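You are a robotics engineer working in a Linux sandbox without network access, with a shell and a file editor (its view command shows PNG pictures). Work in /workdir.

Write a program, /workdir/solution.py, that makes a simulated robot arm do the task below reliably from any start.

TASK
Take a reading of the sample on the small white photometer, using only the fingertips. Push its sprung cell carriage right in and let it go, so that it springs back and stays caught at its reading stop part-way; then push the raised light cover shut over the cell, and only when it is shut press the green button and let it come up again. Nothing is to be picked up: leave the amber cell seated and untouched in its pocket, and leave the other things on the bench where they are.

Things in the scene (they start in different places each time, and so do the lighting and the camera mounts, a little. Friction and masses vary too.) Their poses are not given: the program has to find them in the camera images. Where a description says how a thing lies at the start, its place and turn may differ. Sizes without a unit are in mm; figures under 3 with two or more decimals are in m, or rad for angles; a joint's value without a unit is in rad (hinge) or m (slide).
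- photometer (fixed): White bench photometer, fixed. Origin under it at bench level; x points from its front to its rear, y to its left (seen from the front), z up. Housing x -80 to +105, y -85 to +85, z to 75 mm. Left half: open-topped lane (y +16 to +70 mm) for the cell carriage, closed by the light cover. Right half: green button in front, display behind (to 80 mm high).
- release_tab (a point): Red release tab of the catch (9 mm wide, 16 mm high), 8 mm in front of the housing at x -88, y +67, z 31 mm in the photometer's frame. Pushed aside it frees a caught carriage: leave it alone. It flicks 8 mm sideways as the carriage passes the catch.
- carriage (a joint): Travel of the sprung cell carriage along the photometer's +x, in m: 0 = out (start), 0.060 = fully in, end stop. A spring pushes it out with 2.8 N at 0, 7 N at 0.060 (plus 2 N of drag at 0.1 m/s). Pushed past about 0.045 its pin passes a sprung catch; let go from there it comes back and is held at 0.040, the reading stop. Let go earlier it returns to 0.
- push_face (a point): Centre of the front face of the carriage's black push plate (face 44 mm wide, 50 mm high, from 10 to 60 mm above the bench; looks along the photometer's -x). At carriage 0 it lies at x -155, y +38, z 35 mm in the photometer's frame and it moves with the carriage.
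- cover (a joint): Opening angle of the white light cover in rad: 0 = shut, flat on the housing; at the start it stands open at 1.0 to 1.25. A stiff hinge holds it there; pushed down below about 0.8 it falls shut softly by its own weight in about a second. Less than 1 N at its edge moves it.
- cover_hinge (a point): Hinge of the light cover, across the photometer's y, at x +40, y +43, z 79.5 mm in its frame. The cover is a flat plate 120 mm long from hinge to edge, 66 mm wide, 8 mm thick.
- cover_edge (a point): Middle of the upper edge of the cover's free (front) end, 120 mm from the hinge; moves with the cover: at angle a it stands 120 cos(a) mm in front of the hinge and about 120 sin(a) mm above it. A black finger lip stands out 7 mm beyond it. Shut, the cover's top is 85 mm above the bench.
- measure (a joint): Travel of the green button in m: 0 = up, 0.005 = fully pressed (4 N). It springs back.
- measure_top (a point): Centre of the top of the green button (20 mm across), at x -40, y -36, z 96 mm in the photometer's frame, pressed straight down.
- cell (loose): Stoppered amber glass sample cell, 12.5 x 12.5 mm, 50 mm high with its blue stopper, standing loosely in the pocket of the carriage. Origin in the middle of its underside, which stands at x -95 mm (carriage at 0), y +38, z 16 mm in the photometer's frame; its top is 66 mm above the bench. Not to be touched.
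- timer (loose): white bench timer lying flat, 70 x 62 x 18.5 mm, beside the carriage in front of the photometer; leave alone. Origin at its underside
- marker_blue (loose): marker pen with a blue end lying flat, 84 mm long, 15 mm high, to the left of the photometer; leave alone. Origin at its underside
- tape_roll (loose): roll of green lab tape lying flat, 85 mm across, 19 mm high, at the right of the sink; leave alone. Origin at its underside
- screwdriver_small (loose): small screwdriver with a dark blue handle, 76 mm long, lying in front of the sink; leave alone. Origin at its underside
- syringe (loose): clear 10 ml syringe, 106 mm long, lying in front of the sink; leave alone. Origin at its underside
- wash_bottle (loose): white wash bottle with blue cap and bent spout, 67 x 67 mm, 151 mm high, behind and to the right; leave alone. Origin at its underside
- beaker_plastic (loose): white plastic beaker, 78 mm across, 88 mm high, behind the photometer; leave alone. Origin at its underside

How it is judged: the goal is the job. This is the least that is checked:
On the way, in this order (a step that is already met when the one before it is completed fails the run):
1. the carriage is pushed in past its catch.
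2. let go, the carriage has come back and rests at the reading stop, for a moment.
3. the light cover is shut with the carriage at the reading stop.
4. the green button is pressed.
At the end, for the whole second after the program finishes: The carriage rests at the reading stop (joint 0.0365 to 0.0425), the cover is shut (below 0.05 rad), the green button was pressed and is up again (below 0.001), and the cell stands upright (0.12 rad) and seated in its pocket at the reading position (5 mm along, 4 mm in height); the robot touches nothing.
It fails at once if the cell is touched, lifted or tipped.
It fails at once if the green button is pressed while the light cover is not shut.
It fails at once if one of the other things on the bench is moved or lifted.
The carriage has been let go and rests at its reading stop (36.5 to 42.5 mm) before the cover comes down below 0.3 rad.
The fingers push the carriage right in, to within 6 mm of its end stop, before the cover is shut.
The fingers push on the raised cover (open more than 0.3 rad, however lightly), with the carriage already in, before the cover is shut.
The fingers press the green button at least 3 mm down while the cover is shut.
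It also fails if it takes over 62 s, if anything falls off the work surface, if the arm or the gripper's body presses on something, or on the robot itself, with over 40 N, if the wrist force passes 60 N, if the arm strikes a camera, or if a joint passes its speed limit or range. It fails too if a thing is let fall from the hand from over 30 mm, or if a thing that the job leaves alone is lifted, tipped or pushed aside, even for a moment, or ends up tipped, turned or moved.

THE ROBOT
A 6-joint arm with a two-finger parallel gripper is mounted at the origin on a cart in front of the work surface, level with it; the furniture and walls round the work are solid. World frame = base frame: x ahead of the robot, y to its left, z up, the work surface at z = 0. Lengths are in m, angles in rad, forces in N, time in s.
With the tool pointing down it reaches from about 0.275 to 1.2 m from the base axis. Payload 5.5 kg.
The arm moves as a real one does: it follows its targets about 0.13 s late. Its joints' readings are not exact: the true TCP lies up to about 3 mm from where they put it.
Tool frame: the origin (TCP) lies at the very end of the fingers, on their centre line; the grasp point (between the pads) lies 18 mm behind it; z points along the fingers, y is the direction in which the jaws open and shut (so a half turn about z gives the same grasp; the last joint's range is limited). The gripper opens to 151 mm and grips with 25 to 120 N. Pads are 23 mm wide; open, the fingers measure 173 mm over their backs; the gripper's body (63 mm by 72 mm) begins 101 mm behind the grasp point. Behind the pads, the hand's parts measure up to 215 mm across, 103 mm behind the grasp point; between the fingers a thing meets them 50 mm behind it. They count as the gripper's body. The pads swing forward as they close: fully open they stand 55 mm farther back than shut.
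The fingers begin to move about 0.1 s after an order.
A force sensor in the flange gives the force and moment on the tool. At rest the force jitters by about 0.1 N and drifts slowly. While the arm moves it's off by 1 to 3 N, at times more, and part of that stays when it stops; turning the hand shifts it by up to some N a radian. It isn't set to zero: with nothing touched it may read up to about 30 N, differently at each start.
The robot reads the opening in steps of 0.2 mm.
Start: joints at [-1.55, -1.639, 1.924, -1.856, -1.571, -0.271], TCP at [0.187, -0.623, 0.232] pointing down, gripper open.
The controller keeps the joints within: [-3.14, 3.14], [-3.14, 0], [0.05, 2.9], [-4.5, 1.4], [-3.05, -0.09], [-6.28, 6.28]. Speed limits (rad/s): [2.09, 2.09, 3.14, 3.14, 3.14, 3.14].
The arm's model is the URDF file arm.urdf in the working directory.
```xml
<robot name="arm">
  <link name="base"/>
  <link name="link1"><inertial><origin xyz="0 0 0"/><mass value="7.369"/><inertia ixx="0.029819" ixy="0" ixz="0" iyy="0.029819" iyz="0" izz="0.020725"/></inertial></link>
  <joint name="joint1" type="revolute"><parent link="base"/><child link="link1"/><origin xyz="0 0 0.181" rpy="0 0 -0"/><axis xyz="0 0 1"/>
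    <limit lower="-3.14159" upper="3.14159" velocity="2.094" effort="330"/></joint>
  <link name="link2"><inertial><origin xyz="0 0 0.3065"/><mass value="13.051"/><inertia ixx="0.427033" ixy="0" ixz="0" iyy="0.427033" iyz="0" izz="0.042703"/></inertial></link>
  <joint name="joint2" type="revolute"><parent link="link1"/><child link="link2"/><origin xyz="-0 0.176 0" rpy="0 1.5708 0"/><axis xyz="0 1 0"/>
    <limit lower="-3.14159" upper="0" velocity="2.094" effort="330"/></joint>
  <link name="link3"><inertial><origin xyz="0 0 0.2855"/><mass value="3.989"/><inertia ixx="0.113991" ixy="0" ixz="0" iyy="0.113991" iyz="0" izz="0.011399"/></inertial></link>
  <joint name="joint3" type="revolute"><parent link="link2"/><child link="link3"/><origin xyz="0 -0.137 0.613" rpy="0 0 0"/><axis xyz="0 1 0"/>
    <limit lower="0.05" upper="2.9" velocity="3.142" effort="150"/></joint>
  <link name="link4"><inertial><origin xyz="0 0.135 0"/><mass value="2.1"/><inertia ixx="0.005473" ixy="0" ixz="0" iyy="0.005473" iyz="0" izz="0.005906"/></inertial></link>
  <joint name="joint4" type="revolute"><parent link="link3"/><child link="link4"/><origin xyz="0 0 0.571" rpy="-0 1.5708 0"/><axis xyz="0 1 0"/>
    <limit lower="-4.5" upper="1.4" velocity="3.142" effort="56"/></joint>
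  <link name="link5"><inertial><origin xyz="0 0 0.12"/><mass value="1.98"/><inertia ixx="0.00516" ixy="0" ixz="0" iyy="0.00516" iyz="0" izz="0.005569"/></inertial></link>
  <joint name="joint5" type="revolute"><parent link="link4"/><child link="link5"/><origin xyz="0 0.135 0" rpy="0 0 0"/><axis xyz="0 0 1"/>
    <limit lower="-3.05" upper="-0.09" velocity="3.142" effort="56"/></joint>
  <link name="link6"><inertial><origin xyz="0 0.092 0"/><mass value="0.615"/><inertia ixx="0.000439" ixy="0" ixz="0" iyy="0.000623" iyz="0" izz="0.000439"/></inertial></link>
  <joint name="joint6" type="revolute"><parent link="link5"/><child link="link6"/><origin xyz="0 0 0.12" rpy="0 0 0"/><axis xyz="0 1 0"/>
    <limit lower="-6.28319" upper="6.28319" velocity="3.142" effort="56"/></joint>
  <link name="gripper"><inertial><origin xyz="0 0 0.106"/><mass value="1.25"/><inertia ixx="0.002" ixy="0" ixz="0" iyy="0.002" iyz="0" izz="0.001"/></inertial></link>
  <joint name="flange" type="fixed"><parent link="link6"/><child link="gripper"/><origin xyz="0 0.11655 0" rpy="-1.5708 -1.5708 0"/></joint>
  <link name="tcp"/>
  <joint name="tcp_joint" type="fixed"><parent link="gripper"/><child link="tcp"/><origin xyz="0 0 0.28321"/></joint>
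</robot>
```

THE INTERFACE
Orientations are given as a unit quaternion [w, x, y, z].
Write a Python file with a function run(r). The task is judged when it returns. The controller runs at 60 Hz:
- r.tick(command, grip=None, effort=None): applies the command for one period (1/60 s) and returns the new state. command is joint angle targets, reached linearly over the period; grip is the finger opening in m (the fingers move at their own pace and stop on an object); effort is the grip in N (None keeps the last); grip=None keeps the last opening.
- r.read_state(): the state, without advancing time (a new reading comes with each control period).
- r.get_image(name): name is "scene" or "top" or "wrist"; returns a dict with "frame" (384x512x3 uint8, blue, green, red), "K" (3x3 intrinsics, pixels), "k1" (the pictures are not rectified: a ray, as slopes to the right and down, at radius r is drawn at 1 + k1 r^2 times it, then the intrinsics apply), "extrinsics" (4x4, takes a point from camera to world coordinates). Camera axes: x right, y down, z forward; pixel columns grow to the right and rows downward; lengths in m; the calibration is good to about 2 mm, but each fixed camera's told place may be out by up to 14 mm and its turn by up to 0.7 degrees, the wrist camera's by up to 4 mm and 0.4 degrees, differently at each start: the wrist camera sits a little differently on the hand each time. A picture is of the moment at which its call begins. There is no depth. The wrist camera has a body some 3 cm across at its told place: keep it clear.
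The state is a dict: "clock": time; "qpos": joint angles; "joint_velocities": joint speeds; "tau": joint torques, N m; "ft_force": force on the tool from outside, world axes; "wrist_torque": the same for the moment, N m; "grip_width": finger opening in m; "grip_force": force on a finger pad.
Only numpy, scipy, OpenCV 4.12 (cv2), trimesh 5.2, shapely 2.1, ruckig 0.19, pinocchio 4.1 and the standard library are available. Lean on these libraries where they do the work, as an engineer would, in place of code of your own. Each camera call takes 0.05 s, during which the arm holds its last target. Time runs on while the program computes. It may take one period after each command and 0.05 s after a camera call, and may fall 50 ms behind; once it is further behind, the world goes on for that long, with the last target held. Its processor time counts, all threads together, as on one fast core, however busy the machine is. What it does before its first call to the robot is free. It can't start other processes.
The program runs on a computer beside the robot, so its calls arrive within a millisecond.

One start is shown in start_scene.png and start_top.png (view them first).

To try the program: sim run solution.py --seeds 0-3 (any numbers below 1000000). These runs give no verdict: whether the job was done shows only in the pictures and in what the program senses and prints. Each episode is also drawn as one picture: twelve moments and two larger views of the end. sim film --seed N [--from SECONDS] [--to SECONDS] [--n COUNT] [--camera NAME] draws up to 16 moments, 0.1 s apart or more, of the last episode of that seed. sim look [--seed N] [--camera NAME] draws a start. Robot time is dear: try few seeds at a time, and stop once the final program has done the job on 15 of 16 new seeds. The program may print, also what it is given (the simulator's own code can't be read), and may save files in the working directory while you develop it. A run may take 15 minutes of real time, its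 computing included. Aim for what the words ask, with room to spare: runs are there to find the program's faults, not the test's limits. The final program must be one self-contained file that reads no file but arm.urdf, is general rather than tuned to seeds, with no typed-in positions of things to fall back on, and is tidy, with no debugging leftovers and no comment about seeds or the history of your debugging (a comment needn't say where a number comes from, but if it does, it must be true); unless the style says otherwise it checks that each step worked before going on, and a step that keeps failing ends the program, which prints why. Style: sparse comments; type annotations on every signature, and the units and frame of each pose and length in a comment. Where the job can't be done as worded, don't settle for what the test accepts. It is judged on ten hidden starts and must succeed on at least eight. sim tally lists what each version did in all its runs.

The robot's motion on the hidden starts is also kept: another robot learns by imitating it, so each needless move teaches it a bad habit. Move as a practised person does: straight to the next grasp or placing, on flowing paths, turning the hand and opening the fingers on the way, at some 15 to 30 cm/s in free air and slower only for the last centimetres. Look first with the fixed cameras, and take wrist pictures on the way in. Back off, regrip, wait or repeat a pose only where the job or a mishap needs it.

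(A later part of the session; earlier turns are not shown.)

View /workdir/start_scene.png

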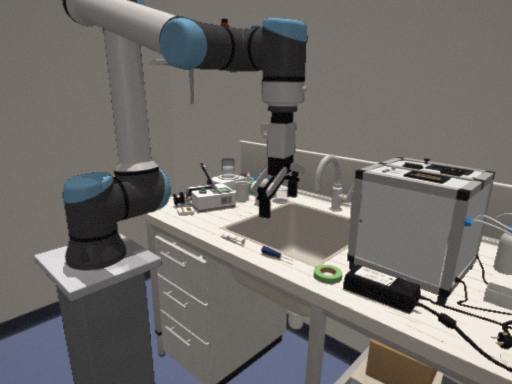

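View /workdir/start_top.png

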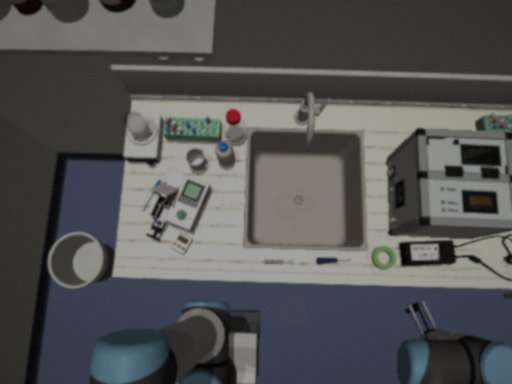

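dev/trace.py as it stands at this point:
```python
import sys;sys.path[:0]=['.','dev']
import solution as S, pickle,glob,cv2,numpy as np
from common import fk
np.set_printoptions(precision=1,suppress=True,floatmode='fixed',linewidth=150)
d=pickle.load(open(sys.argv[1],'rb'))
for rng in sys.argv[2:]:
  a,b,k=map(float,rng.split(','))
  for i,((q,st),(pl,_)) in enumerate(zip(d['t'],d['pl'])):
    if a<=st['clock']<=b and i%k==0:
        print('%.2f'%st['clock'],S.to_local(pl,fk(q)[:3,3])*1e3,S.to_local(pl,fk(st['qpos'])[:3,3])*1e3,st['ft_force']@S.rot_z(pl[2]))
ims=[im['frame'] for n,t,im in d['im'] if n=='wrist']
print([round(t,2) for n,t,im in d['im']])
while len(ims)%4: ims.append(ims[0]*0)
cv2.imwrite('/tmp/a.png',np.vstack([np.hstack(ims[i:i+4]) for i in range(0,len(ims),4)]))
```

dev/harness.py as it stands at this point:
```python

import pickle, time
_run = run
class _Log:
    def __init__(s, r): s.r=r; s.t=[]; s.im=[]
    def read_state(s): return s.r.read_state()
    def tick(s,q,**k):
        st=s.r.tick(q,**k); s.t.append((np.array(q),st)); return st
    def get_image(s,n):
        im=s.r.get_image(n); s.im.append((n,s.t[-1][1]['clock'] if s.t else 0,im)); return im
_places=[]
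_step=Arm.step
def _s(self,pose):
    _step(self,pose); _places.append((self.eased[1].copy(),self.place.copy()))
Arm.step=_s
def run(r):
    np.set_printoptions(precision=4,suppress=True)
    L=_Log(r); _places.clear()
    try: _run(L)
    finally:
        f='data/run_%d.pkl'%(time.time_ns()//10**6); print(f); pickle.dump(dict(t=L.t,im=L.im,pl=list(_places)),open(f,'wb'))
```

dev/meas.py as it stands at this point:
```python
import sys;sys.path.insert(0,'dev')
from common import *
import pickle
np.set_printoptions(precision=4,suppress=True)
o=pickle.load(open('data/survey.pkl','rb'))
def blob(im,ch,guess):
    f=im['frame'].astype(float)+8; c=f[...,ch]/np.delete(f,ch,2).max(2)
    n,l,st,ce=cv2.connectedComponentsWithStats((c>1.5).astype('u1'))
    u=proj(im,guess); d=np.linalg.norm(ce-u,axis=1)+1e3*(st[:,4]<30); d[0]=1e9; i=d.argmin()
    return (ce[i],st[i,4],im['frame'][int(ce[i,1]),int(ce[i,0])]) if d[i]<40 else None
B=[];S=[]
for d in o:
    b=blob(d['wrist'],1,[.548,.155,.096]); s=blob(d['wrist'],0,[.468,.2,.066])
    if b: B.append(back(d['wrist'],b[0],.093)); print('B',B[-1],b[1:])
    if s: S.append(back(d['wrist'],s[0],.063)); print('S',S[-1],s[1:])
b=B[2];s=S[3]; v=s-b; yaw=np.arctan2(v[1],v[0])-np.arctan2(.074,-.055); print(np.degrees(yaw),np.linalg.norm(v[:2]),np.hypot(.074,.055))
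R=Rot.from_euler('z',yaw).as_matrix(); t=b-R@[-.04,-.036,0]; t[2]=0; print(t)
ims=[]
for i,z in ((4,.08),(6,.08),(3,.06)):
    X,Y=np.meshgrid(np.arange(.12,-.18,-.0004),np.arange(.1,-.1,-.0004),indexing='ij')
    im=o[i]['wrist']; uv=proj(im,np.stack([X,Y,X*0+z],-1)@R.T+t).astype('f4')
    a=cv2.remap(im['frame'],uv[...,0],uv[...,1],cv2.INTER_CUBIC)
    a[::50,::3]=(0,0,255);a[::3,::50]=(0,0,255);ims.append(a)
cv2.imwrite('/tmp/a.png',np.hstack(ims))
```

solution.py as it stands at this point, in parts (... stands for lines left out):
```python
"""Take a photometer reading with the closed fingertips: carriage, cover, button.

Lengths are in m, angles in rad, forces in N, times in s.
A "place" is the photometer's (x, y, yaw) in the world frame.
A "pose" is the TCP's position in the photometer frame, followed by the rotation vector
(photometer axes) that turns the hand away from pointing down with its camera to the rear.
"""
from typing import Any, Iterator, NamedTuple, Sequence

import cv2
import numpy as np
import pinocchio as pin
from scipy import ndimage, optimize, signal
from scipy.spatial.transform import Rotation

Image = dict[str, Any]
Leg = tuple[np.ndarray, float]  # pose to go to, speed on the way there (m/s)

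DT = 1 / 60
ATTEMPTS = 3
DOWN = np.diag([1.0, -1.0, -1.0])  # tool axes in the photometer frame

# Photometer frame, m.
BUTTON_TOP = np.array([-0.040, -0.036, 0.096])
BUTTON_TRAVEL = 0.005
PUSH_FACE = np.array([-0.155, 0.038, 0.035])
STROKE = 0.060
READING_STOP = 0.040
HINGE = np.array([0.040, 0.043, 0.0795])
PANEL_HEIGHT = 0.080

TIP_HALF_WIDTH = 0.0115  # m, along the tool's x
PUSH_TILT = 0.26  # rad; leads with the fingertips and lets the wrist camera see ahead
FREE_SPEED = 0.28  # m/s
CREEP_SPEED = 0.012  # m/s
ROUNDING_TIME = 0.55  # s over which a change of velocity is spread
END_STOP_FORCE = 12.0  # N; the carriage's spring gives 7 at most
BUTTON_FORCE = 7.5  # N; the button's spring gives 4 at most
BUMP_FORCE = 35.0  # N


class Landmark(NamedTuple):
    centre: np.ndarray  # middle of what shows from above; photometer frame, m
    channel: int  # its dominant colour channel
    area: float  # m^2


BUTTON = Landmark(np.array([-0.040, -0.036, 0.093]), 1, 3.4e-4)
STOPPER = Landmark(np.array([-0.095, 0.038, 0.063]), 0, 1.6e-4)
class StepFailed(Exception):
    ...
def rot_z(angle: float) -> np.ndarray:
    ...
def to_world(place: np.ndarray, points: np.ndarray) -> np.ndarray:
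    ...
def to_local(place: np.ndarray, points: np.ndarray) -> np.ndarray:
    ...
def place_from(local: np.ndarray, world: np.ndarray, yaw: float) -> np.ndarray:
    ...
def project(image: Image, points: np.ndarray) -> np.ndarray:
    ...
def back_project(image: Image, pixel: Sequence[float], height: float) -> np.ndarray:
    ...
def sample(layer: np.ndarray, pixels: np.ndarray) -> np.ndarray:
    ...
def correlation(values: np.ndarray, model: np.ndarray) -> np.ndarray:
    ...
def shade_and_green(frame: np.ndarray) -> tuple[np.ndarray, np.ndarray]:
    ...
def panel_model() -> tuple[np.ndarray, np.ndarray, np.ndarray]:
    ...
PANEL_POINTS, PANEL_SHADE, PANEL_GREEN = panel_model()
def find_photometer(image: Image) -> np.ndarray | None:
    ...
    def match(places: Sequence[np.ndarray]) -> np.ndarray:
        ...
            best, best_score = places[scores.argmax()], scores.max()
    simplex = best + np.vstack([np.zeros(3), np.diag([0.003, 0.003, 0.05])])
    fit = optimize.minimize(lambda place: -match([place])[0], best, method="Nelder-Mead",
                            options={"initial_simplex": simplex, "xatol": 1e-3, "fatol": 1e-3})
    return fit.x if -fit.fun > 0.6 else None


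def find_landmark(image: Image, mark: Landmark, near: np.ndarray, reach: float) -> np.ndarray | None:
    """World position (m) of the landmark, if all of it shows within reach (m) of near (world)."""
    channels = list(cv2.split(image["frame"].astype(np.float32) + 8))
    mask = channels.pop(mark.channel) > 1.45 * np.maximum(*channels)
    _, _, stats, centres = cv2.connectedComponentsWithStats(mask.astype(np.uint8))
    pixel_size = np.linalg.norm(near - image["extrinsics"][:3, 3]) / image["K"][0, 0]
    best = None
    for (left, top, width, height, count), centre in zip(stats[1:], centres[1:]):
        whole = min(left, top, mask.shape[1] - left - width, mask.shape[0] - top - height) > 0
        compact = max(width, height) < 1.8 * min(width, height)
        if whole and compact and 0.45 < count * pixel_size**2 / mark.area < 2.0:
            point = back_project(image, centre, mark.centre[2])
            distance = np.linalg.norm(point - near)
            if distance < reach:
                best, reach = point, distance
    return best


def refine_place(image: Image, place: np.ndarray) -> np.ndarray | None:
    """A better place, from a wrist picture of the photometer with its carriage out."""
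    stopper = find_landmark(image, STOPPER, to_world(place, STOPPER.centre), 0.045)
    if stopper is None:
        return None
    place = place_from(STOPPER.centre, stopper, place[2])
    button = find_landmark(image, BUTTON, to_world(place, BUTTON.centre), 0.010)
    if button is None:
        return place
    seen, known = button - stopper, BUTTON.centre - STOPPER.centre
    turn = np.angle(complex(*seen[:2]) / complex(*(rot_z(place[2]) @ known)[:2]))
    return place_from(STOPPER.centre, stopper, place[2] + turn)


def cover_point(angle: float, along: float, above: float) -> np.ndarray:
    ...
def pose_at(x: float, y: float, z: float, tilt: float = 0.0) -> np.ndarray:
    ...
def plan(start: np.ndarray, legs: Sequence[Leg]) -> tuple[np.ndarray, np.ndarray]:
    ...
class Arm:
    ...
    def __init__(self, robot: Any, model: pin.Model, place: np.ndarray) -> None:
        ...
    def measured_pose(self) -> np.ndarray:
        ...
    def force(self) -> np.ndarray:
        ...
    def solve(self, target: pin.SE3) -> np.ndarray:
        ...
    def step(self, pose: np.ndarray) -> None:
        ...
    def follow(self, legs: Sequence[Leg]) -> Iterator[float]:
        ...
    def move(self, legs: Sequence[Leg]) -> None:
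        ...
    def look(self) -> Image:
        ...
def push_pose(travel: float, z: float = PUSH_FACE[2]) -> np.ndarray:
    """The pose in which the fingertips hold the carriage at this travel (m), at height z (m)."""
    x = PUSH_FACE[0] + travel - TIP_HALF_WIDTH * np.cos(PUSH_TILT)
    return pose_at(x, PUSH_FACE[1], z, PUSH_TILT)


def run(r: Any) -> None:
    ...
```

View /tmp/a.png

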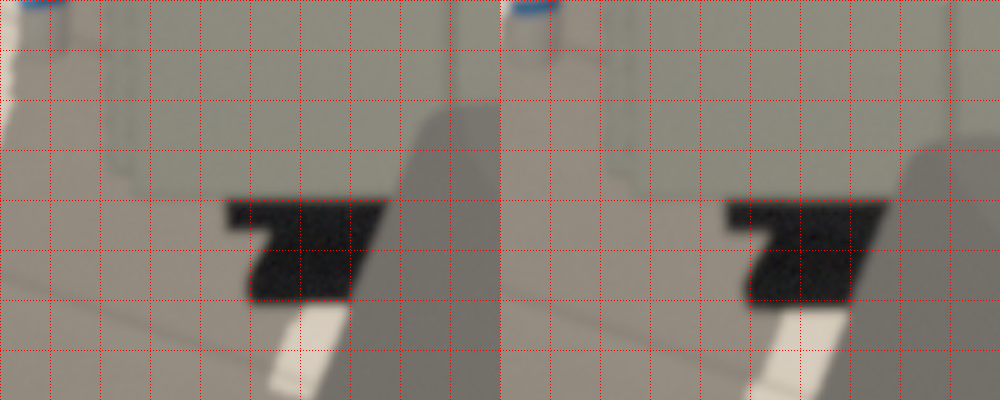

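```bash
cd /workdir; python3 - <<'E'
s=open('solution.py').read()
head=s[:s.index("def refine_place")]
head=head.replace('from typing import Any,','from collections import deque\nfrom typing import Any,')
head=head.replace("Leg = tuple[np.ndarray, float]  # pose to go to, speed on the way there (m/s)\n","")
a=head.index("TIP_HALF_WIDTH"); b=head.index("class Landmark")
head=head[:a]+'''TIP_REACH = 0.009  # m from the TCP to where a fingertip touches, along the tool's x
PUSH_TILT = 0.26  # rad; leads with the fingertips and lets the wrist camera see ahead
FREE_SPEED = 0.26  # m/s
CREEP_SPEED = 0.012  # m/s
TURN_SPEED = 1.2  # rad/s
ROUNDING_TIME = 0.55  # s over which a change of velocity is spread
END_STOP_FORCE = 13.0  # N; the carriage's spring gives 7 at most
BUTTON_FORCE = 9.0  # N; the button's spring gives 4 at most
BUMP_FORCE = 45.0  # N
SHUT_ANGLE = 0.1  # rad; from here the cover is down well before the fingers reach the button


'''+head[b:]
tail='''def cover_point(angle: float, along: Any, left: Any = 0.0) -> np.ndarray:
    """Points (photometer frame, m) on the cover's top, along from the hinge and left of centre (m)."""
    c, s = np.cos(angle), np.sin(angle)
    return (HINGE + COVER_TOP * np.array([s, 0.0, c])
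            + np.multiply.outer(along, [-c, 0.0, s]) + np.multiply.outer(left, [0.0, 1.0, 0.0]))


def cover_angle(image: Image, place: np.ndarray) -> float | None:
    """The cover's angle, from the left corner of its black lip in a wrist picture."""
    along, left = (grid.ravel() for grid in np.mgrid[0.1105:0.126:0.001, -0.006:0.022:0.001])
    white = np.where((along > COVER_LENGTH) & (left < LIP_HALF_WIDTH), 0.0, 1.0)
    angles = np.arange(-0.1, 1.3, 0.01)
    points = to_world(place, np.array([cover_point(angle, along, left) for angle in angles]))
    shade, _ = shade_and_green(image["frame"])
    scores = correlation(sample(shade, project(image, points)), white)
    return float(angles[scores.argmax()]) if scores.max() > 0.6 else None


def pose_at(x: float, y: float, z: float, tilt: float = 0.0) -> np.ndarray:
    """A pose (photometer frame, m) whose fingers point down, tilted (rad) towards the rear."""
    return np.array([x, y, z, 0.0, -tilt, 0.0])


def carriage_pose(travel: float) -> np.ndarray:
    """The pose in which the fingertips hold the carriage at this travel (m)."""
    return pose_at(*(PUSH_FACE + [travel - TIP_REACH, 0.0, 0.0]), PUSH_TILT)


def cover_pose(angle: float) -> np.ndarray:
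    """The pose in which the fingertips hold the cover at this angle, a little short of its edge."""
    return pose_at(*(cover_point(angle, COVER_LENGTH - 0.022) + [TIP_REACH, 0.0, 0.0]))


def button_pose(height: float) -> np.ndarray:
    """The pose with the fingertips at this height (m) over the unpressed button."""
    return pose_at(*(BUTTON_TOP + [0.0, 0.0, height]))


class Arm:
    """Moves the closed hand in the photometer frame.

    The command is a weighted mean of the latest poses along straight legs, so one leg flows
    into the next and the hand is still on its way when a leg returns. A correction of
    `place` is eased in.
    """

    def __init__(self, robot: Any, model: pin.Model, place: np.ndarray) -> None:
        self.robot, self.model, self.data = robot, model, model.createData()
        self.tcp = model.getFrameId("tcp")
        self.state = robot.read_state()
        self.joints = np.array(self.state["qpos"], float)
        self.place = place
        self.eased = np.array([place, place])
        window = signal.windows.hann(round(ROUNDING_TIME / DT))
        self.weights = window / window.sum()
        self.trail: deque[np.ndarray] = deque(maxlen=len(window))
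        self.forces = deque([self.state["ft_force"]], maxlen=12)
        self.halt()
        self.tare()

    def measured_pose(self) -> np.ndarray:
        pin.framesForwardKinematics(self.model, self.data, np.array(self.state["qpos"], float))
        tcp, place = self.data.oMf[self.tcp], self.eased[1]
        turn = Rotation.from_matrix(rot_z(-place[2]) @ tcp.rotation @ DOWN).as_rotvec()
        return np.append(to_local(place, tcp.translation), turn)

    def tare(self) -> None:
        self.zero = np.mean(self.forces, axis=0)

    def force(self) -> np.ndarray:
        """Force on the hand since the last tare; photometer axes, N."""
        return (self.forces[-1] - self.zero) @ rot_z(self.place[2])

    def look(self) -> Image:
        return self.robot.get_image("wrist")

    def solve(self, target: pin.SE3) -> np.ndarray:
        """Joint angles next to the present ones that put the TCP at target (world frame, m)."""
        joints = self.joints.copy()
        for _ in range(3):
            jacobian = pin.computeFrameJacobian(self.model, self.data, joints, self.tcp)
            pin.framesForwardKinematics(self.model, self.data, joints)
            error = pin.log6(self.data.oMf[self.tcp].actInv(target))
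            joints += np.linalg.solve(jacobian, error.vector)
        if (np.any(joints < self.model.lowerPositionLimit)
                or np.any(joints > self.model.upperPositionLimit)
                or np.any(abs(joints - self.joints) > 0.9 * DT * self.model.velocityLimit)):
            raise StepFailed("the path leaves the arm's reach")
        return joints

    def step(self, pose: np.ndarray) -> None:
        self.trail.append(pose)
        smooth = self.weights @ np.array(self.trail)
        self.eased += 0.12 * (np.array([self.place, self.eased[0]]) - self.eased)
        place = self.eased[1]
        rotation = rot_z(place[2]) @ Rotation.from_rotvec(smooth[3:]).as_matrix() @ DOWN
        self.joints = self.solve(pin.SE3(rotation, to_world(place, smooth[:3])))
        self.state = self.robot.tick(self.joints, grip=0.0, effort=25.0)
        self.forces.append(self.state["ft_force"])

    def halt(self) -> None:
        """Drop the rest of the motion and the command's lead over the hand."""
        self.trail.extend([self.measured_pose()] * len(self.weights))

    def leg(self, pose: np.ndarray, speed: float) -> Iterator[None]:
        """Head straight for the pose at this speed (m/s), yielding after each period."""
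        start = self.trail[-1]
        duration = max(np.linalg.norm((pose - start)[:3]) / speed,
                       np.linalg.norm((pose - start)[3:]) / TURN_SPEED)
        for between in np.linspace(start, pose, max(round(duration / DT), 1) + 1)[1:]:
            self.step(between)
            yield

    def go(self, pose: np.ndarray, speed: float = FREE_SPEED) -> None:
        for _ in self.leg(pose, speed):
            if np.linalg.norm(self.force()) > BUMP_FORCE:
                self.halt()
                self.settle()
                raise StepFailed("the hand ran into something")

    def settle(self, duration: float = ROUNDING_TIME) -> None:
        """Let the hand run on towards the last pose for this long (s)."""
        for _ in range(round(duration / DT)):
            self.step(self.trail[-1])

    def press(self, stop: np.ndarray, direction: np.ndarray, margin: float, speed: float,
              limit: float) -> bool:
        """Push along direction (photometer axes) until the force passes limit (N).

        Creeps from margin (m) short of the pose `stop`; True if the hard stop was felt near it.
        """
        ahead = np.append(direction, np.zeros(3))
        self.tare()
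        for pose, pace in ((stop - margin * ahead, speed), (stop + 0.016 * ahead, CREEP_SPEED)):
            for _ in self.leg(pose, pace):
                if -self.force() @ direction > limit:
                    self.halt()
                    return bool((stop - self.trail[-1]) @ ahead < margin + 0.002)
        return False


def approach(arm: Arm) -> None:
    """Come down towards the push plate, correcting the place by the cell's stopper on the way."""
    front = carriage_pose(-0.028)
    arm.go(front + [0.0, -0.075, 0.125, 0.0, 0.0, 0.0])
    arm.go(front + [0.0, -0.012, 0.058, 0.0, 0.0, 0.0], 0.22)
    for _ in range(ATTEMPTS):
        stopper = find_landmark(arm.look(), STOPPER, to_world(arm.place, STOPPER.centre), 0.045)
        if stopper is not None:
            arm.place = place_from(STOPPER.centre, stopper, arm.place[2])
            return
        arm.settle(0.25)
    raise StepFailed("the wrist camera does not see the cell in its carriage")


def carriage_travel(arm: Arm) -> float:
    """The carriage's travel (m), seen from above; also corrects the place by the button."""
    for _ in range(ATTEMPTS):
        image = arm.look()
        button = find_landmark(image, BUTTON, to_world(arm.place, BUTTON.centre), 0.012)
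        if button is not None:
            arm.place = place_from(BUTTON.centre, button, arm.place[2])
        halfway = to_world(arm.place, STOPPER.centre + [STROKE / 2, 0.0, 0.0])
        stopper = find_landmark(image, STOPPER, halfway, 0.7 * STROKE)
        if stopper is not None:
            return float((to_local(arm.place, stopper) - STOPPER.centre)[0])
        arm.settle(0.1)
    raise StepFailed("the wrist camera does not see the cell after the push")


def set_carriage(arm: Arm) -> None:
    """Push the carriage to its end stop, let it back onto the catch and rise over the cover."""
    for _ in range(ATTEMPTS):
        arm.go(carriage_pose(-0.025), 0.17)
        bottomed = arm.press(carriage_pose(STROKE), np.array([1.0, 0.0, 0.0]), 0.009, 0.08,
                             END_STOP_FORCE)
        released = min(READING_STOP, (arm.trail[-1] - carriage_pose(0.0))[0]) - 0.018
        arm.go(carriage_pose(released), 0.07)
        arm.go(pose_at(-0.135, PUSH_FACE[1], 0.13, PUSH_TILT / 2), 0.22)
        arm.go(pose_at(-0.065, PUSH_FACE[1], OVER_COVER))
        travel = carriage_travel(arm)
        if bottomed and abs(travel - READING_STOP) < 0.006:
            return
        print(f"carriage at {travel * 1000:.0f} mm, end stop {'felt' if bottomed else 'not felt'}")
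        arm.go(carriage_pose(-0.028) + [0.0, 0.0, 0.058, 0.0, 0.0, 0.0])
    raise StepFailed("the carriage could not be pushed right in and left at its reading stop")


def shut_cover(arm: Arm) -> None:
    """Reach behind the cover, push it down and, moving over the button, see that it is shut."""
    behind = cover_pose(1.25) + [0.021, 0.0, 0.0, 0.0, 0.0, 0.0]
    for _ in range(ATTEMPTS):
        arm.go(pose_at(behind[0], behind[1], OVER_COVER))
        arm.go(behind, 0.18)
        for angle in (1.05, 0.85, 0.65, 0.45):
            arm.go(cover_pose(angle), 0.11)
        arm.go(button_pose(0.028), 0.15)
        arm.settle(0.25)
        for _ in range(15):
            angle = cover_angle(arm.look(), arm.place)
            if angle is not None and angle < SHUT_ANGLE:
                return
            arm.settle(0.1)
        print("the cover is not seen shut")
        arm.go(pose_at(BUTTON_TOP[0], BUTTON_TOP[1], OVER_COVER))
    raise StepFailed("the cover could not be shut, so the button was not pressed")


def press_button(arm: Arm) -> None:
    """Press the button right down and lift the fingers clear."""
    for _ in range(ATTEMPTS):
        pressed = arm.press(button_pose(-BUTTON_TRAVEL), np.array([0.0, 0.0, -1.0]), 0.007, 0.07,
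                            BUTTON_FORCE)
        arm.go(button_pose(0.002), 0.03)
        arm.go(button_pose(0.040), 0.15)
        if pressed:
            return
        print("the button's stop was not felt")
        arm.settle()
    raise StepFailed("the button could not be pressed")


def run(r: Any) -> None:
    model = pin.buildModelFromUrdf("arm.urdf")
    for _ in range(ATTEMPTS):
        place = find_photometer(r.get_image("top"))
        if place is not None:
            break
    else:
        print("Stopped: the top camera does not see the photometer.")
        return
    arm = Arm(r, model, place)
    try:
        approach(arm)
        set_carriage(arm)
        shut_cover(arm)
        press_button(arm)
        print("Reading taken.")
    except StepFailed as failure:
        print(f"Stopped: {failure}.")
    arm.settle()
'''
head=head.replace("PANEL_HEIGHT = 0.080\n","""COVER_LENGTH = 0.120
COVER_TOP = 0.0055  # from the hinge's axis to the cover's upper face
LIP_HALF_WIDTH = 0.0135
OVER_COVER = 0.230  # a fingertip height that clears the raised cover
PANEL_HEIGHT = 0.080
""")
open('solution.py','w').write(head+tail)
h=open('dev/harness.py').read()
h=h.replace("def run(r):","""_ca=cover_angle
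def cover_angle(im,pl):
    a=_ca(im,pl); print('cover',a); return a
_ct=carriage_travel
def carriage_travel(arm):
    p=arm.place; a=_ct(arm); print('travel %.4f'%a,'fix2',arm.place-p); return a
_ap=approach
def approach(arm):
    p=arm.place; _ap(arm); print('top',p,'fix1',arm.place-p)
_pr=Arm.press
def _p(self,stop,d,*a):
    ok=_pr(self,stop,d,*a); print('press',ok,'beyond %.4f'%((self.trail[-1]-stop)[:3]@d),'t %.2f'%self.state['clock']); return ok
Arm.press=_p
def run(r):""")
open('dev/harness.py','w').write(h)
E
python3 - <<'E'
import sys;sys.path[:0]=['.','dev']
import solution as S, pickle,cv2,numpy as np,time
oc=S.correlation
def c(a,b):
    s=oc(a,b);print('max %.2f  at shut %.2f'%(s.max(),s[:20].max()),end=' ');return s
S.correlation=c
d=pickle.load(open('data/run_1799222869529.pkl','rb'))
pl=S.place_from(S.BUTTON.centre,S.to_world(d['pl'][-1][1],np.array([-.0382,-.0363,.093])),.338)
for k in (4,5,6,13):
    t=time.process_time();print(S.cover_angle(d['im'][k][2],pl),time.process_time()-t)
for o in pickle.load(open('data/survey.pkl','rb'))[3:]: print(S.cover_angle(o['wrist'],pl))
E
cat solution.py dev/harness.py > dev/logged.py; sim run dev/logged.py --seeds 0
```

```text
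max 0.94  at shut 0.26 0.9999999999999994 0.024976982999999953
max 0.90  at shut 0.90 -5.551115123125783e-17 0.015722716000000192
max 0.90  at shut 0.90 -5.551115123125783e-17 0.016305339000000085
max 0.90  at shut 0.90 0.00999999999999994 0.016347148000000145
max 0.91  at shut -0.06 0.9999999999999994
max 0.44  at shut 0.44 None
max 0.95  at shut 0.10 0.9899999999999994
max 0.95  at shut -0.01 0.9999999999999994
seed 0: ran (13.99 s, 0.07 s of it while the program computed)
  peaks (forces smoothed over 0.04 s; joint_speed as a share of its limit): {'wrist_N': 23.6, 'joint_speed': 0.47}
  printed:
    top [ 0.6017  0.0985 -0.3795] fix1 [-0.0118  0.0004  0.    ]
    press True beyond 0.0014 t 6.26
    travel 0.0377 fix2 [0.0027 0.0003 0.    ]
    cover 0.13999999999999987
    cover 0.029999999999999943
    press True beyond -0.0008 t 11.69
    Reading taken.
    data/run_1799223037041.pkl
seed 0 drawn, picture: /workdir/pics/film_6_0.png
1 run
```

```bash
cd /workdir; python3 dev/trace.py data/run_1799223037041.pkl 0,6.2,12 6.2,6.9,2 6.9,11.2,9 11.2,12.8,2
```

View /tmp/a.png

```bash
cd /workdir; sim film --seed 0 --from 4 --to 12 --n 16 --camera wrist
```

```text
0.14 [-118.0 -823.4  232.0] [-118.0 -823.4  232.0] [ 0.9  4.9 -6.8]
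0.34 [-118.5 -818.5  231.6] [-118.1 -822.8  232.0] [ 0.5  3.7 -6.8]
0.54 [-121.7 -784.3  228.4] [-119.5 -807.8  230.5] [ 0.2  2.3 -7.5]
0.74 [-126.5 -733.2  223.7] [-123.5 -765.0  226.8] [-0.7  3.3 -7.4]
0.94 [-131.4 -681.6  219.0] [-128.2 -713.8  222.2] [ 0.1  3.2 -7.5]
1.14 [-136.2 -630.0  214.3] [-133.1 -662.2  217.5] [-0.3  4.5 -7.2]
1.34 [-141.1 -578.5  209.6] [-137.9 -610.7  212.8] [-0.8  4.0 -8.2]
1.54 [-145.9 -526.9  204.9] [-142.7 -559.1  208.1] [-1.1  4.2 -7.7]
1.74 [-150.8 -475.3  200.1] [-147.5 -507.5  203.3] [-0.5  4.4 -7.4]
1.94 [-155.6 -423.8  195.4] [-152.3 -455.9  198.6] [-0.6  4.1 -7.7]
2.14 [-160.5 -372.2  190.7] [-157.1 -404.4  193.8] [-2.1  4.0 -7.6]
2.34 [-165.3 -320.6  186.0] [-161.8 -352.9  189.1] [-1.4  4.0 -8.1]
2.54 [-170.2 -269.1  181.2] [-166.7 -301.3  184.3] [-2.9  2.6 -7.8]
2.74 [-175.0 -217.5  176.5] [-171.5 -249.8  179.5] [-2.4  3.7 -8.6]
2.94 [-179.9 -165.9  171.8] [-176.4 -198.4  174.8] [-1.7  3.4 -7.7]
3.14 [-184.7 -114.4  167.1] [-181.2 -146.9  170.1] [-2.5  1.9 -7.9]
3.34 [-189.4  -63.6  161.4] [-186.0  -95.4  165.4] [-2.4  1.5 -8.3]
3.54 [-191.8  -22.7  142.9] [-190.0  -47.4  156.1] [-2.5  2.4 -8.2]
3.79 [-192.0    7.8  111.7] [-188.9   -8.3  130.2] [-2.2  1.2 -6.9]
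3.99 [-191.2   27.6   79.1] [-188.6   17.5   99.7] [-3.5  3.2 -7.1]
4.19 [-188.5   35.2   48.4] [-189.1   31.2   67.0] [-2.7  2.0 -8.1]
4.39 [-178.1   37.9   35.5] [-185.0   36.5   42.0] [-3.9  2.5 -9.1]
4.59 [-162.3   38.0   35.0] [-172.2   37.9   35.3] [-3.1  2.3 -8.6]
4.79 [-146.3   38.0   35.0] [-156.6   38.1   34.9] [-8.8  2.3 -5.1]
4.99 [-130.3   38.0   35.0] [-140.8   38.2   34.8] [-9.0  3.6 -4.2]
5.19 [-116.5   38.0   35.0] [-125.2   38.3   34.8] [-9.7  3.5 -3.9]
5.39 [-110.8   38.0   35.0] [-114.4   38.3   34.9] [-10.0   5.4  -4.4]
5.59 [-108.4   38.0   35.0] [-110.4   38.3   34.8] [-10.6   5.2  -4.2]
5.79 [-106.0   38.0   35.0] [-108.0   38.3   34.8] [-9.9  5.4 -4.0]
5.99 [-103.6   38.0   35.0] [-105.6   38.3   34.8] [-10.3   6.2  -4.1]
6.19 [-101.2   38.0   35.0] [-103.2   38.4   34.8] [-10.4   5.8  -4.3]
6.22 [-100.8   38.0   35.0] [-102.8   38.4   34.8] [-10.5   5.3  -4.0]
6.26 [-100.4   38.0   35.0] [-102.6   38.4   34.7] [-17.8   5.8   0.5]
6.29 [-102.6   38.4   34.7] [-102.4   38.4   34.6] [-23.4   5.4   6.0]
6.33 [-102.6   38.4   34.7] [-102.5   38.5   34.5] [-23.0   4.4   7.9]
6.36 [-102.6   38.4   34.7] [-102.6   38.6   34.5] [-18.5   3.9   4.9]
6.39 [-102.8   38.4   34.7] [-102.7   38.6   34.6] [-15.1   3.5   2.5]
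6.42 [-103.1   38.4   34.7] [-102.8   38.6   34.6] [-13.0   3.4   0.2]
6.46 [-103.6   38.4   34.7] [-102.9   38.6   34.7] [-10.7   3.5  -1.3]
6.49 [-104.3   38.4   34.7] [-103.0   38.6   34.7] [-9.3  3.6 -2.5]
6.53 [-105.3   38.4   34.8] [-103.3   38.6   34.7] [-9.1  3.2 -2.9]
6.56 [-106.6   38.4   34.8] [-103.7   38.6   34.7] [-9.1  2.8 -3.0]
6.59 [-108.2   38.3   34.8] [-104.4   38.6   34.7] [-8.7  3.3 -2.9]
6.62 [-110.0   38.3   34.8] [-105.2   38.6   34.7] [-8.7  3.2 -2.8]
6.66 [-112.1   38.3   34.8] [-106.4   38.5   34.7] [-7.7  3.9 -3.2]
6.69 [-114.2   38.3   34.8] [-107.7   38.5   34.7] [-7.1  3.8 -3.7]
6.72 [-116.5   38.3   34.8] [-109.3   38.5   34.8] [-6.9  3.4 -4.0]
6.76 [-118.8   38.2   34.8] [-111.1   38.5   34.8] [-7.7  3.0 -4.1]
6.79 [-121.1   38.2   34.9] [-113.1   38.5   34.8] [-7.3  2.9 -4.5]
6.83 [-123.4   38.2   34.9] [-115.2   38.4   34.8] [-6.3  3.4 -4.7]
6.86 [-125.8   38.2   34.9] [-117.4   38.4   34.8] [-6.8  3.4 -4.5]
6.89 [-128.1   38.1   35.0] [-119.7   38.4   34.8] [-6.4  3.1 -3.9]
6.94 [-131.4   38.1   35.3] [-123.1   38.3   34.8] [-6.4  3.1 -5.4]
7.09 [-138.6   38.0   43.7] [-132.9   38.0   36.4] [-3.7  2.6 -8.9]
7.24 [-139.4   38.0   68.3] [-139.0   37.8   47.8] [ -3.2   2.7 -10.8]
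7.39 [-136.7   38.0  100.8] [-138.9   38.0   73.7] [-3.6  2.5 -7.8]
7.54 [-128.3   38.0  133.4] [-135.1   38.2  105.9] [-3.9  3.0 -8.6]
7.69 [-109.9   38.0  165.7] [-124.5   38.2  138.5] [-4.2  2.5 -7.6]
7.89 [-87.3  38.0 197.5] [-103.9   37.9  174.5] [-4.4  2.7 -9.0]
8.04 [-60.6  38.5 221.5] [-83.4  37.9 201.9] [-3.7  2.7 -7.1]
8.19 [-25.4  39.8 229.6] [-54.5  38.8 222.8] [-3.8  2.6 -5.6]
8.34 [ 12.4  41.5 229.1] [-18.6  40.3 229.5] [-3.5  1.6 -5.7]
8.49 [ 37.8  42.7 219.7] [ 16.8  41.8 227.9] [-2.4  2.6 -5.7]
8.64 [ 43.9  43.0 198.1] [ 38.3  42.8 215.8] [-1.7  1.7 -5.6]
8.79 [ 39.1  43.0 178.9] [ 42.7  43.0 194.4] [-1.9  2.5 -7.3]
8.94 [ 26.3  43.0 171.2] [ 36.5  42.9 177.8] [-2.9  1.4 -7.7]
9.09 [ 10.7  43.0 167.5] [ 23.4  42.9 170.9] [-1.2  1.8 -6.6]
9.24 [ -3.8  43.0 161.1] [  8.4  43.0 166.5] [-2.6  2.4 -6.8]
9.39 [-16.4  43.0 151.5] [ -5.7  43.1 159.5] [-3.4  1.9 -6.5]
9.54 [-27.2  42.7 140.1] [-18.1  43.0 149.6] [-2.7  2.0 -7.2]
9.69 [-34.7  37.1 130.3] [-28.4  41.9 138.3] [-2.5  2.9 -7.3]
9.84 [-37.6  20.5 126.4] [-35.1  33.9 129.8] [-3.2  3.5 -6.8]
9.99 [-38.6  -1.4 125.3] [-37.7  16.4 126.4] [-4.1  3.2 -7.7]
10.14 [-39.4 -22.1 124.5] [-38.7  -5.1 125.3] [-3.1  2.8 -7.6]
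10.34 [-39.9 -33.9 124.1] [-39.6 -26.9 124.4] [-3.2  2.1 -7.3]
10.54 [-40.0 -36.0 123.8] [-39.9 -34.6 124.1] [-3.0  2.3 -6.9]
10.69 [-40.0 -36.0 120.6] [-39.9 -35.8 123.3] [-2.7  2.6 -6.3]
10.84 [-40.0 -36.0 112.1] [-39.9 -36.0 119.1] [-3.1  2.3 -6.2]
10.99 [-40.0 -36.0 102.7] [-39.9 -36.0 110.4] [-2.9  2.4 -7.2]
11.14 [-40.0 -36.0  97.2] [-40.1 -36.0 101.8] [-3.7  1.7 -6.7]
11.21 [-40.0 -36.0  96.1] [-40.1 -36.0  99.2] [-3.3  2.4 -7.5]
11.24 [-40.0 -36.0  95.6] [-40.1 -36.0  98.2] [-3.3  2.0 -7.5]
11.28 [-40.0 -36.0  95.2] [-40.1 -36.0  97.3] [-3.9  1.7 -7.1]
11.31 [-40.0 -36.0  94.8] [-40.1 -36.0  96.7] [-4.0  1.8 -5.8]
11.34 [-40.0 -36.0  94.4] [-40.1 -36.0  96.1] [-4.6  2.0 -5.8]
11.38 [-40.0 -36.0  94.0] [-40.1 -36.0  95.6] [-4.5  1.4 -5.1]
11.41 [-40.0 -36.0  93.6] [-40.1 -36.0  95.2] [-4.4  1.6 -5.0]
11.44 [-40.0 -36.0  93.2] [-40.1 -36.0  94.8] [-4.7  1.6 -4.9]
11.47 [-40.0 -36.0  92.8] [-40.0 -36.0  94.4] [-4.7  1.8 -5.0]
11.51 [-40.0 -36.0  92.4] [-40.0 -36.0  94.0] [-5.0  1.7 -4.5]
11.54 [-40.0 -36.0  92.0] [-40.0 -36.0  93.6] [-5.0  1.8 -4.0]
11.57 [-40.0 -36.0  91.6] [-40.0 -36.0  93.2] [-5.1  1.8 -3.6]
11.61 [-40.0 -36.0  91.2] [-40.0 -36.0  92.8] [-5.6  1.6 -3.2]
11.64 [-40.0 -36.0  90.8] [-40.0 -36.0  92.4] [-5.8  1.3 -2.5]
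11.68 [-40.0 -36.0  90.4] [-40.0 -36.0  92.0] [-5.8  0.9 -1.4]
11.71 [-40.0 -36.0  91.8] [-40.0 -36.0  91.7] [-11.4   0.1  10.3]
11.74 [-40.0 -36.0  91.8] [-39.9 -36.0  91.6] [-14.4  -0.8  16.3]
11.78 [-40.0 -36.0  91.8] [-39.9 -36.0  91.7] [-13.0  -0.4  11.3]
11.81 [-40.0 -36.0  91.9] [-39.9 -36.0  91.8] [-10.1   0.2   5.2]
11.84 [-40.0 -36.0  92.0] [-40.0 -36.0  91.9] [-8.2  0.5  1.7]
11.88 [-40.0 -36.0  92.1] [-40.0 -36.0  92.0] [-6.9  0.9 -0.4]
11.91 [-40.0 -36.0  92.4] [-40.0 -36.0  92.0] [-5.8  1.3 -2.0]
11.94 [-40.0 -36.0  92.8] [-40.0 -36.0  92.1] [-4.9  2.0 -3.4]
11.97 [-40.0 -36.0  93.4] [-40.0 -36.0  92.2] [-4.6  1.4 -3.7]
12.01 [-40.0 -36.0  94.2] [-40.1 -36.0  92.4] [-4.7  1.3 -4.1]
12.04 [-40.0 -36.0  95.3] [-40.1 -36.0  92.8] [-5.0  1.5 -4.1]
12.07 [-40.0 -36.0  96.8] [-40.1 -36.0  93.3] [-4.7  2.0 -4.5]
12.11 [-40.0 -36.0  98.8] [-40.1 -36.0  94.0] [-4.2  1.9 -4.6]
12.14 [-40.0 -36.0 101.3] [-40.1 -36.0  95.0] [-3.7  1.9 -6.0]
12.18 [-40.0 -36.0 104.4] [-40.1 -36.0  96.3] [-3.6  1.9 -7.3]
12.21 [-40.0 -36.0 107.9] [-40.1 -36.0  98.1] [-3.1  2.0 -7.8]
12.24 [-40.0 -36.0 111.8] [-40.2 -36.1 100.2] [-3.3  2.6 -8.0]
12.28 [-40.0 -36.0 115.9] [-40.2 -36.1 102.8] [-3.9  2.6 -8.2]
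12.31 [-40.0 -36.0 119.9] [-40.2 -36.1 105.9] [-3.0  2.5 -7.9]
12.34 [-40.0 -36.0 123.7] [-40.2 -36.0 109.4] [-3.2  2.5 -7.4]
12.38 [-40.0 -36.0 127.1] [-40.1 -36.0 113.1] [-3.3  2.2 -7.7]
12.41 [-40.0 -36.0 130.0] [-40.0 -36.0 116.9] [-3.6  2.4 -8.1]
12.44 [-40.0 -36.0 132.2] [-40.0 -36.0 120.6] [-3.6  2.9 -6.8]
12.47 [-40.0 -36.0 133.8] [-39.9 -36.0 124.1] [-3.0  2.4 -6.1]
12.51 [-40.0 -36.0 134.9] [-39.8 -36.0 127.1] [-3.2  3.0 -6.8]
12.54 [-40.0 -36.0 135.5] [-39.8 -35.9 129.7] [-3.1  2.4 -6.4]
12.57 [-40.0 -36.0 135.8] [-39.7 -35.9 131.7] [-3.1  2.8 -6.3]
12.61 [-40.0 -36.0 136.0] [-39.7 -35.9 133.3] [-3.0  2.5 -6.6]
12.64 [-40.0 -36.0 136.0] [-39.7 -35.9 134.3] [-3.2  2.3 -6.6]
12.68 [-40.0 -36.0 136.0] [-39.8 -35.9 135.1] [-3.0  2.1 -7.2]
[0, 3.59, 7.72, 10.21, 10.36]
```

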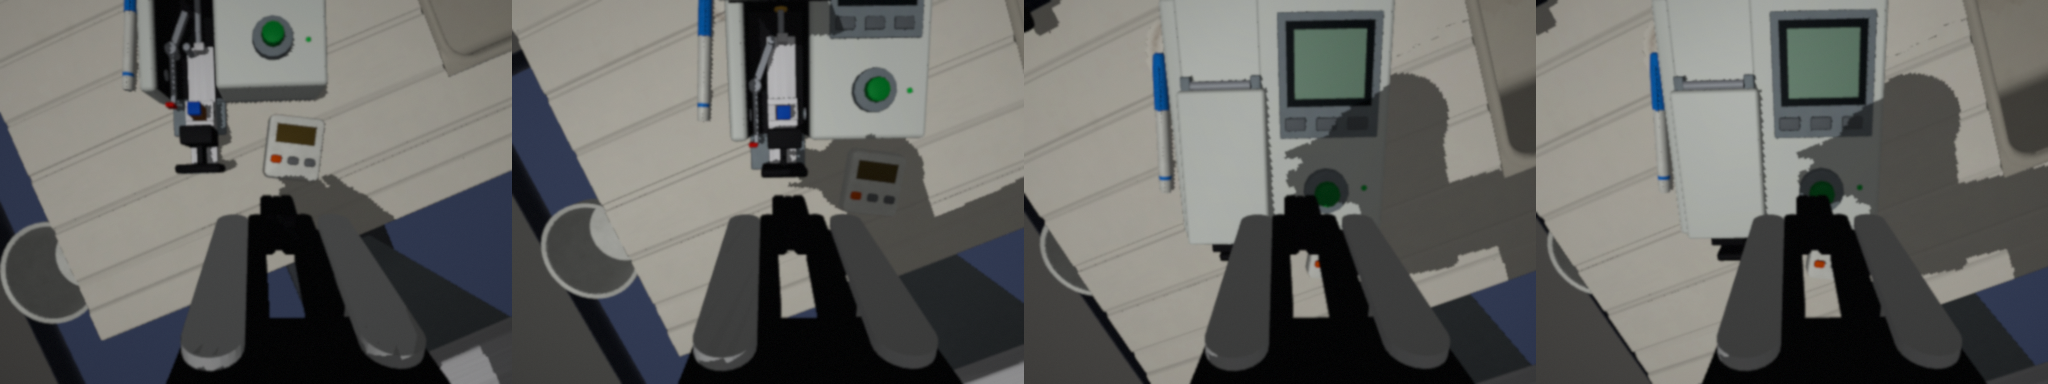

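```text
picture: /workdir/pics/part_0_0.png
```

View /workdir/pics/part_0_0.png

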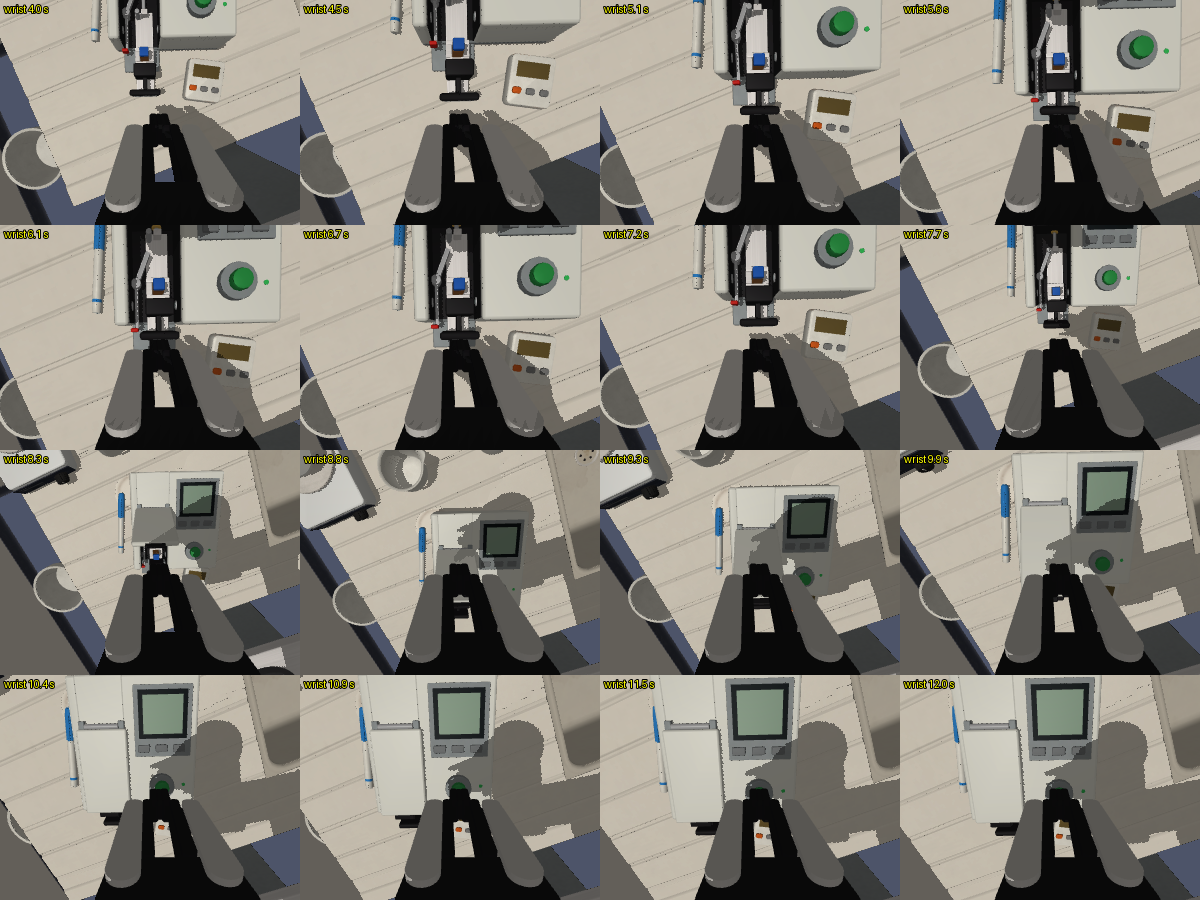

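```bash
cd /workdir; python3 - <<'E'
s=open('solution.py').read()
s=s.replace("        arm.settle(0.25)\n        for _ in range(15)","        arm.settle(0.4)\n        for _ in range(15)")
s=s.replace("from collections import deque\n","from collections import deque\nfrom itertools import chain\n")
s=s.replace('''def cover_point(angle: float, along: Any, left: Any = 0.0) -> np.ndarray:
    """Points (photometer frame, m) on the cover's top, along from the hinge and left of centre (m)."""''',
'''def cover_point(angle: float, along: float | np.ndarray,
                left: float | np.ndarray = 0.0) -> np.ndarray:
    """The cover's top (photometer frame, m), along from the hinge and left of centre (m)."""''')
s=s.replace("def find_landmark(image: Image, mark: Landmark, near: np.ndarray, reach: float) ->","def find_landmark(image: Image, mark: Landmark, near: np.ndarray,\n                  reach: float) ->")
a=s.index("def press_button"); b=s.index("def run(")
s=s[:a]+'''def release_button(arm: Arm) -> bool:
    """Lift the fingers clear; True if the button's spring was felt following them up."""
    bottom = arm.measured_pose()[2]
    lift = chain(arm.leg(button_pose(0.008), 0.035), arm.leg(button_pose(0.045), 0.15))
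    rise, force = np.array([(arm.measured_pose()[2] - bottom, arm.force()[2]) for _ in lift]).T
    held = force[(rise > 0.2 * BUTTON_TRAVEL) & (rise < 0.8 * BUTTON_TRAVEL)]
    return bool(held.size and held.mean() > force[-3:].mean() + 0.8)


def press_button(arm: Arm) -> None:
    """Press the button right down and let it come up again."""
    for _ in range(ATTEMPTS):
        pressed = arm.press(button_pose(-BUTTON_TRAVEL), np.array([0.0, 0.0, -1.0]), 0.007, 0.07,
                            BUTTON_FORCE)
        sprung = release_button(arm)
        if pressed and sprung:
            return
        if pressed:
            raise StepFailed("the button was pressed but not felt coming up again")
        print("the button's stop was not felt")
        arm.settle()
    raise StepFailed("the button could not be pressed")


'''+s[b:]
open('solution.py','w').write(s)
E
cat solution.py dev/harness.py > dev/logged.py; sim run dev/logged.py --seeds 4,11,16,20 || sim run dev/logged.py --seeds 2-5
```

```text
seed 4: ran (13.74 s, 0.06 s of it while the program computed)
  peaks (forces smoothed over 0.04 s; joint_speed as a share of its limit): {'wrist_N': 22.1, 'joint_speed': 0.49}
  printed:
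    top [ 0.5875  0.0889 -0.3301] fix1 [ 0.0104 -0.0026  0.    ]
    press True beyond -0.0014 t 5.91
    travel 0.0376 fix2 [0.0034 0.0018 0.    ]
    cover -0.01000000000000005
    press True beyond -0.0008 t 11.29
    Reading taken.
    data/run_1799223101322.pkl
seed 11: ran (14.49 s, 0.07 s of it while the program computed)
  peaks (forces smoothed over 0.04 s; joint_speed as a share of its limit): {'wrist_N': 21.08, 'joint_speed': 0.52}
  printed:
    top [ 0.5884  0.1893 -0.3602] fix1 [0.016  0.0033 0.    ]
    press True beyond 0.0019 t 6.61
    travel 0.0384 fix2 [ 0.0017 -0.0019  0.    ]
    cover -5.551115123125783e-17
    press True beyond -0.0008 t 12.04
    Reading taken.
    data/run_1799223103529.pkl
seed 16: ran (13.97 s, 0.06 s of it while the program computed)
  peaks (forces smoothed over 0.04 s; joint_speed as a share of its limit): {'wrist_N': 26.14, 'joint_speed': 0.41}
  printed:
    top [ 0.6276  0.1019 -0.1186] fix1 [0.0065 0.0116 0.    ]
    press True beyond 0.0014 t 6.09
    travel 0.0386 fix2 [ 0.0016 -0.0005  0.    ]
    cover 0.00999999999999994
    press True beyond -0.0008 t 11.53
    Reading taken.
    data/run_1799223101353.pkl
seed 20: ran (13.69 s, 0.07 s of it while the program computed)
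  peaks (forces smoothed over 0.04 s; joint_speed as a share of its limit): {'wrist_N': 23.37, 'joint_speed': 0.4}
  printed:
    top [0.5982 0.0796 0.0164] fix1 [0.0022 0.0114 0.    ]
    press True beyond 0.0006 t 5.83
    travel 0.0382 fix2 [0.0026 0.0003 0.    ]
    cover 0.00999999999999994
    press True beyond -0.0008 t 11.24
    Reading taken.
    data/run_1799223101225.pkl
seed 4 drawn, picture: /workdir/pics/film_10_4.png
seed 11 drawn, picture: /workdir/pics/film_10_11.png
seed 16 drawn, picture: /workdir/pics/film_10_16.png
seed 20 drawn, picture: /workdir/pics/film_10_20.png
4 run
```

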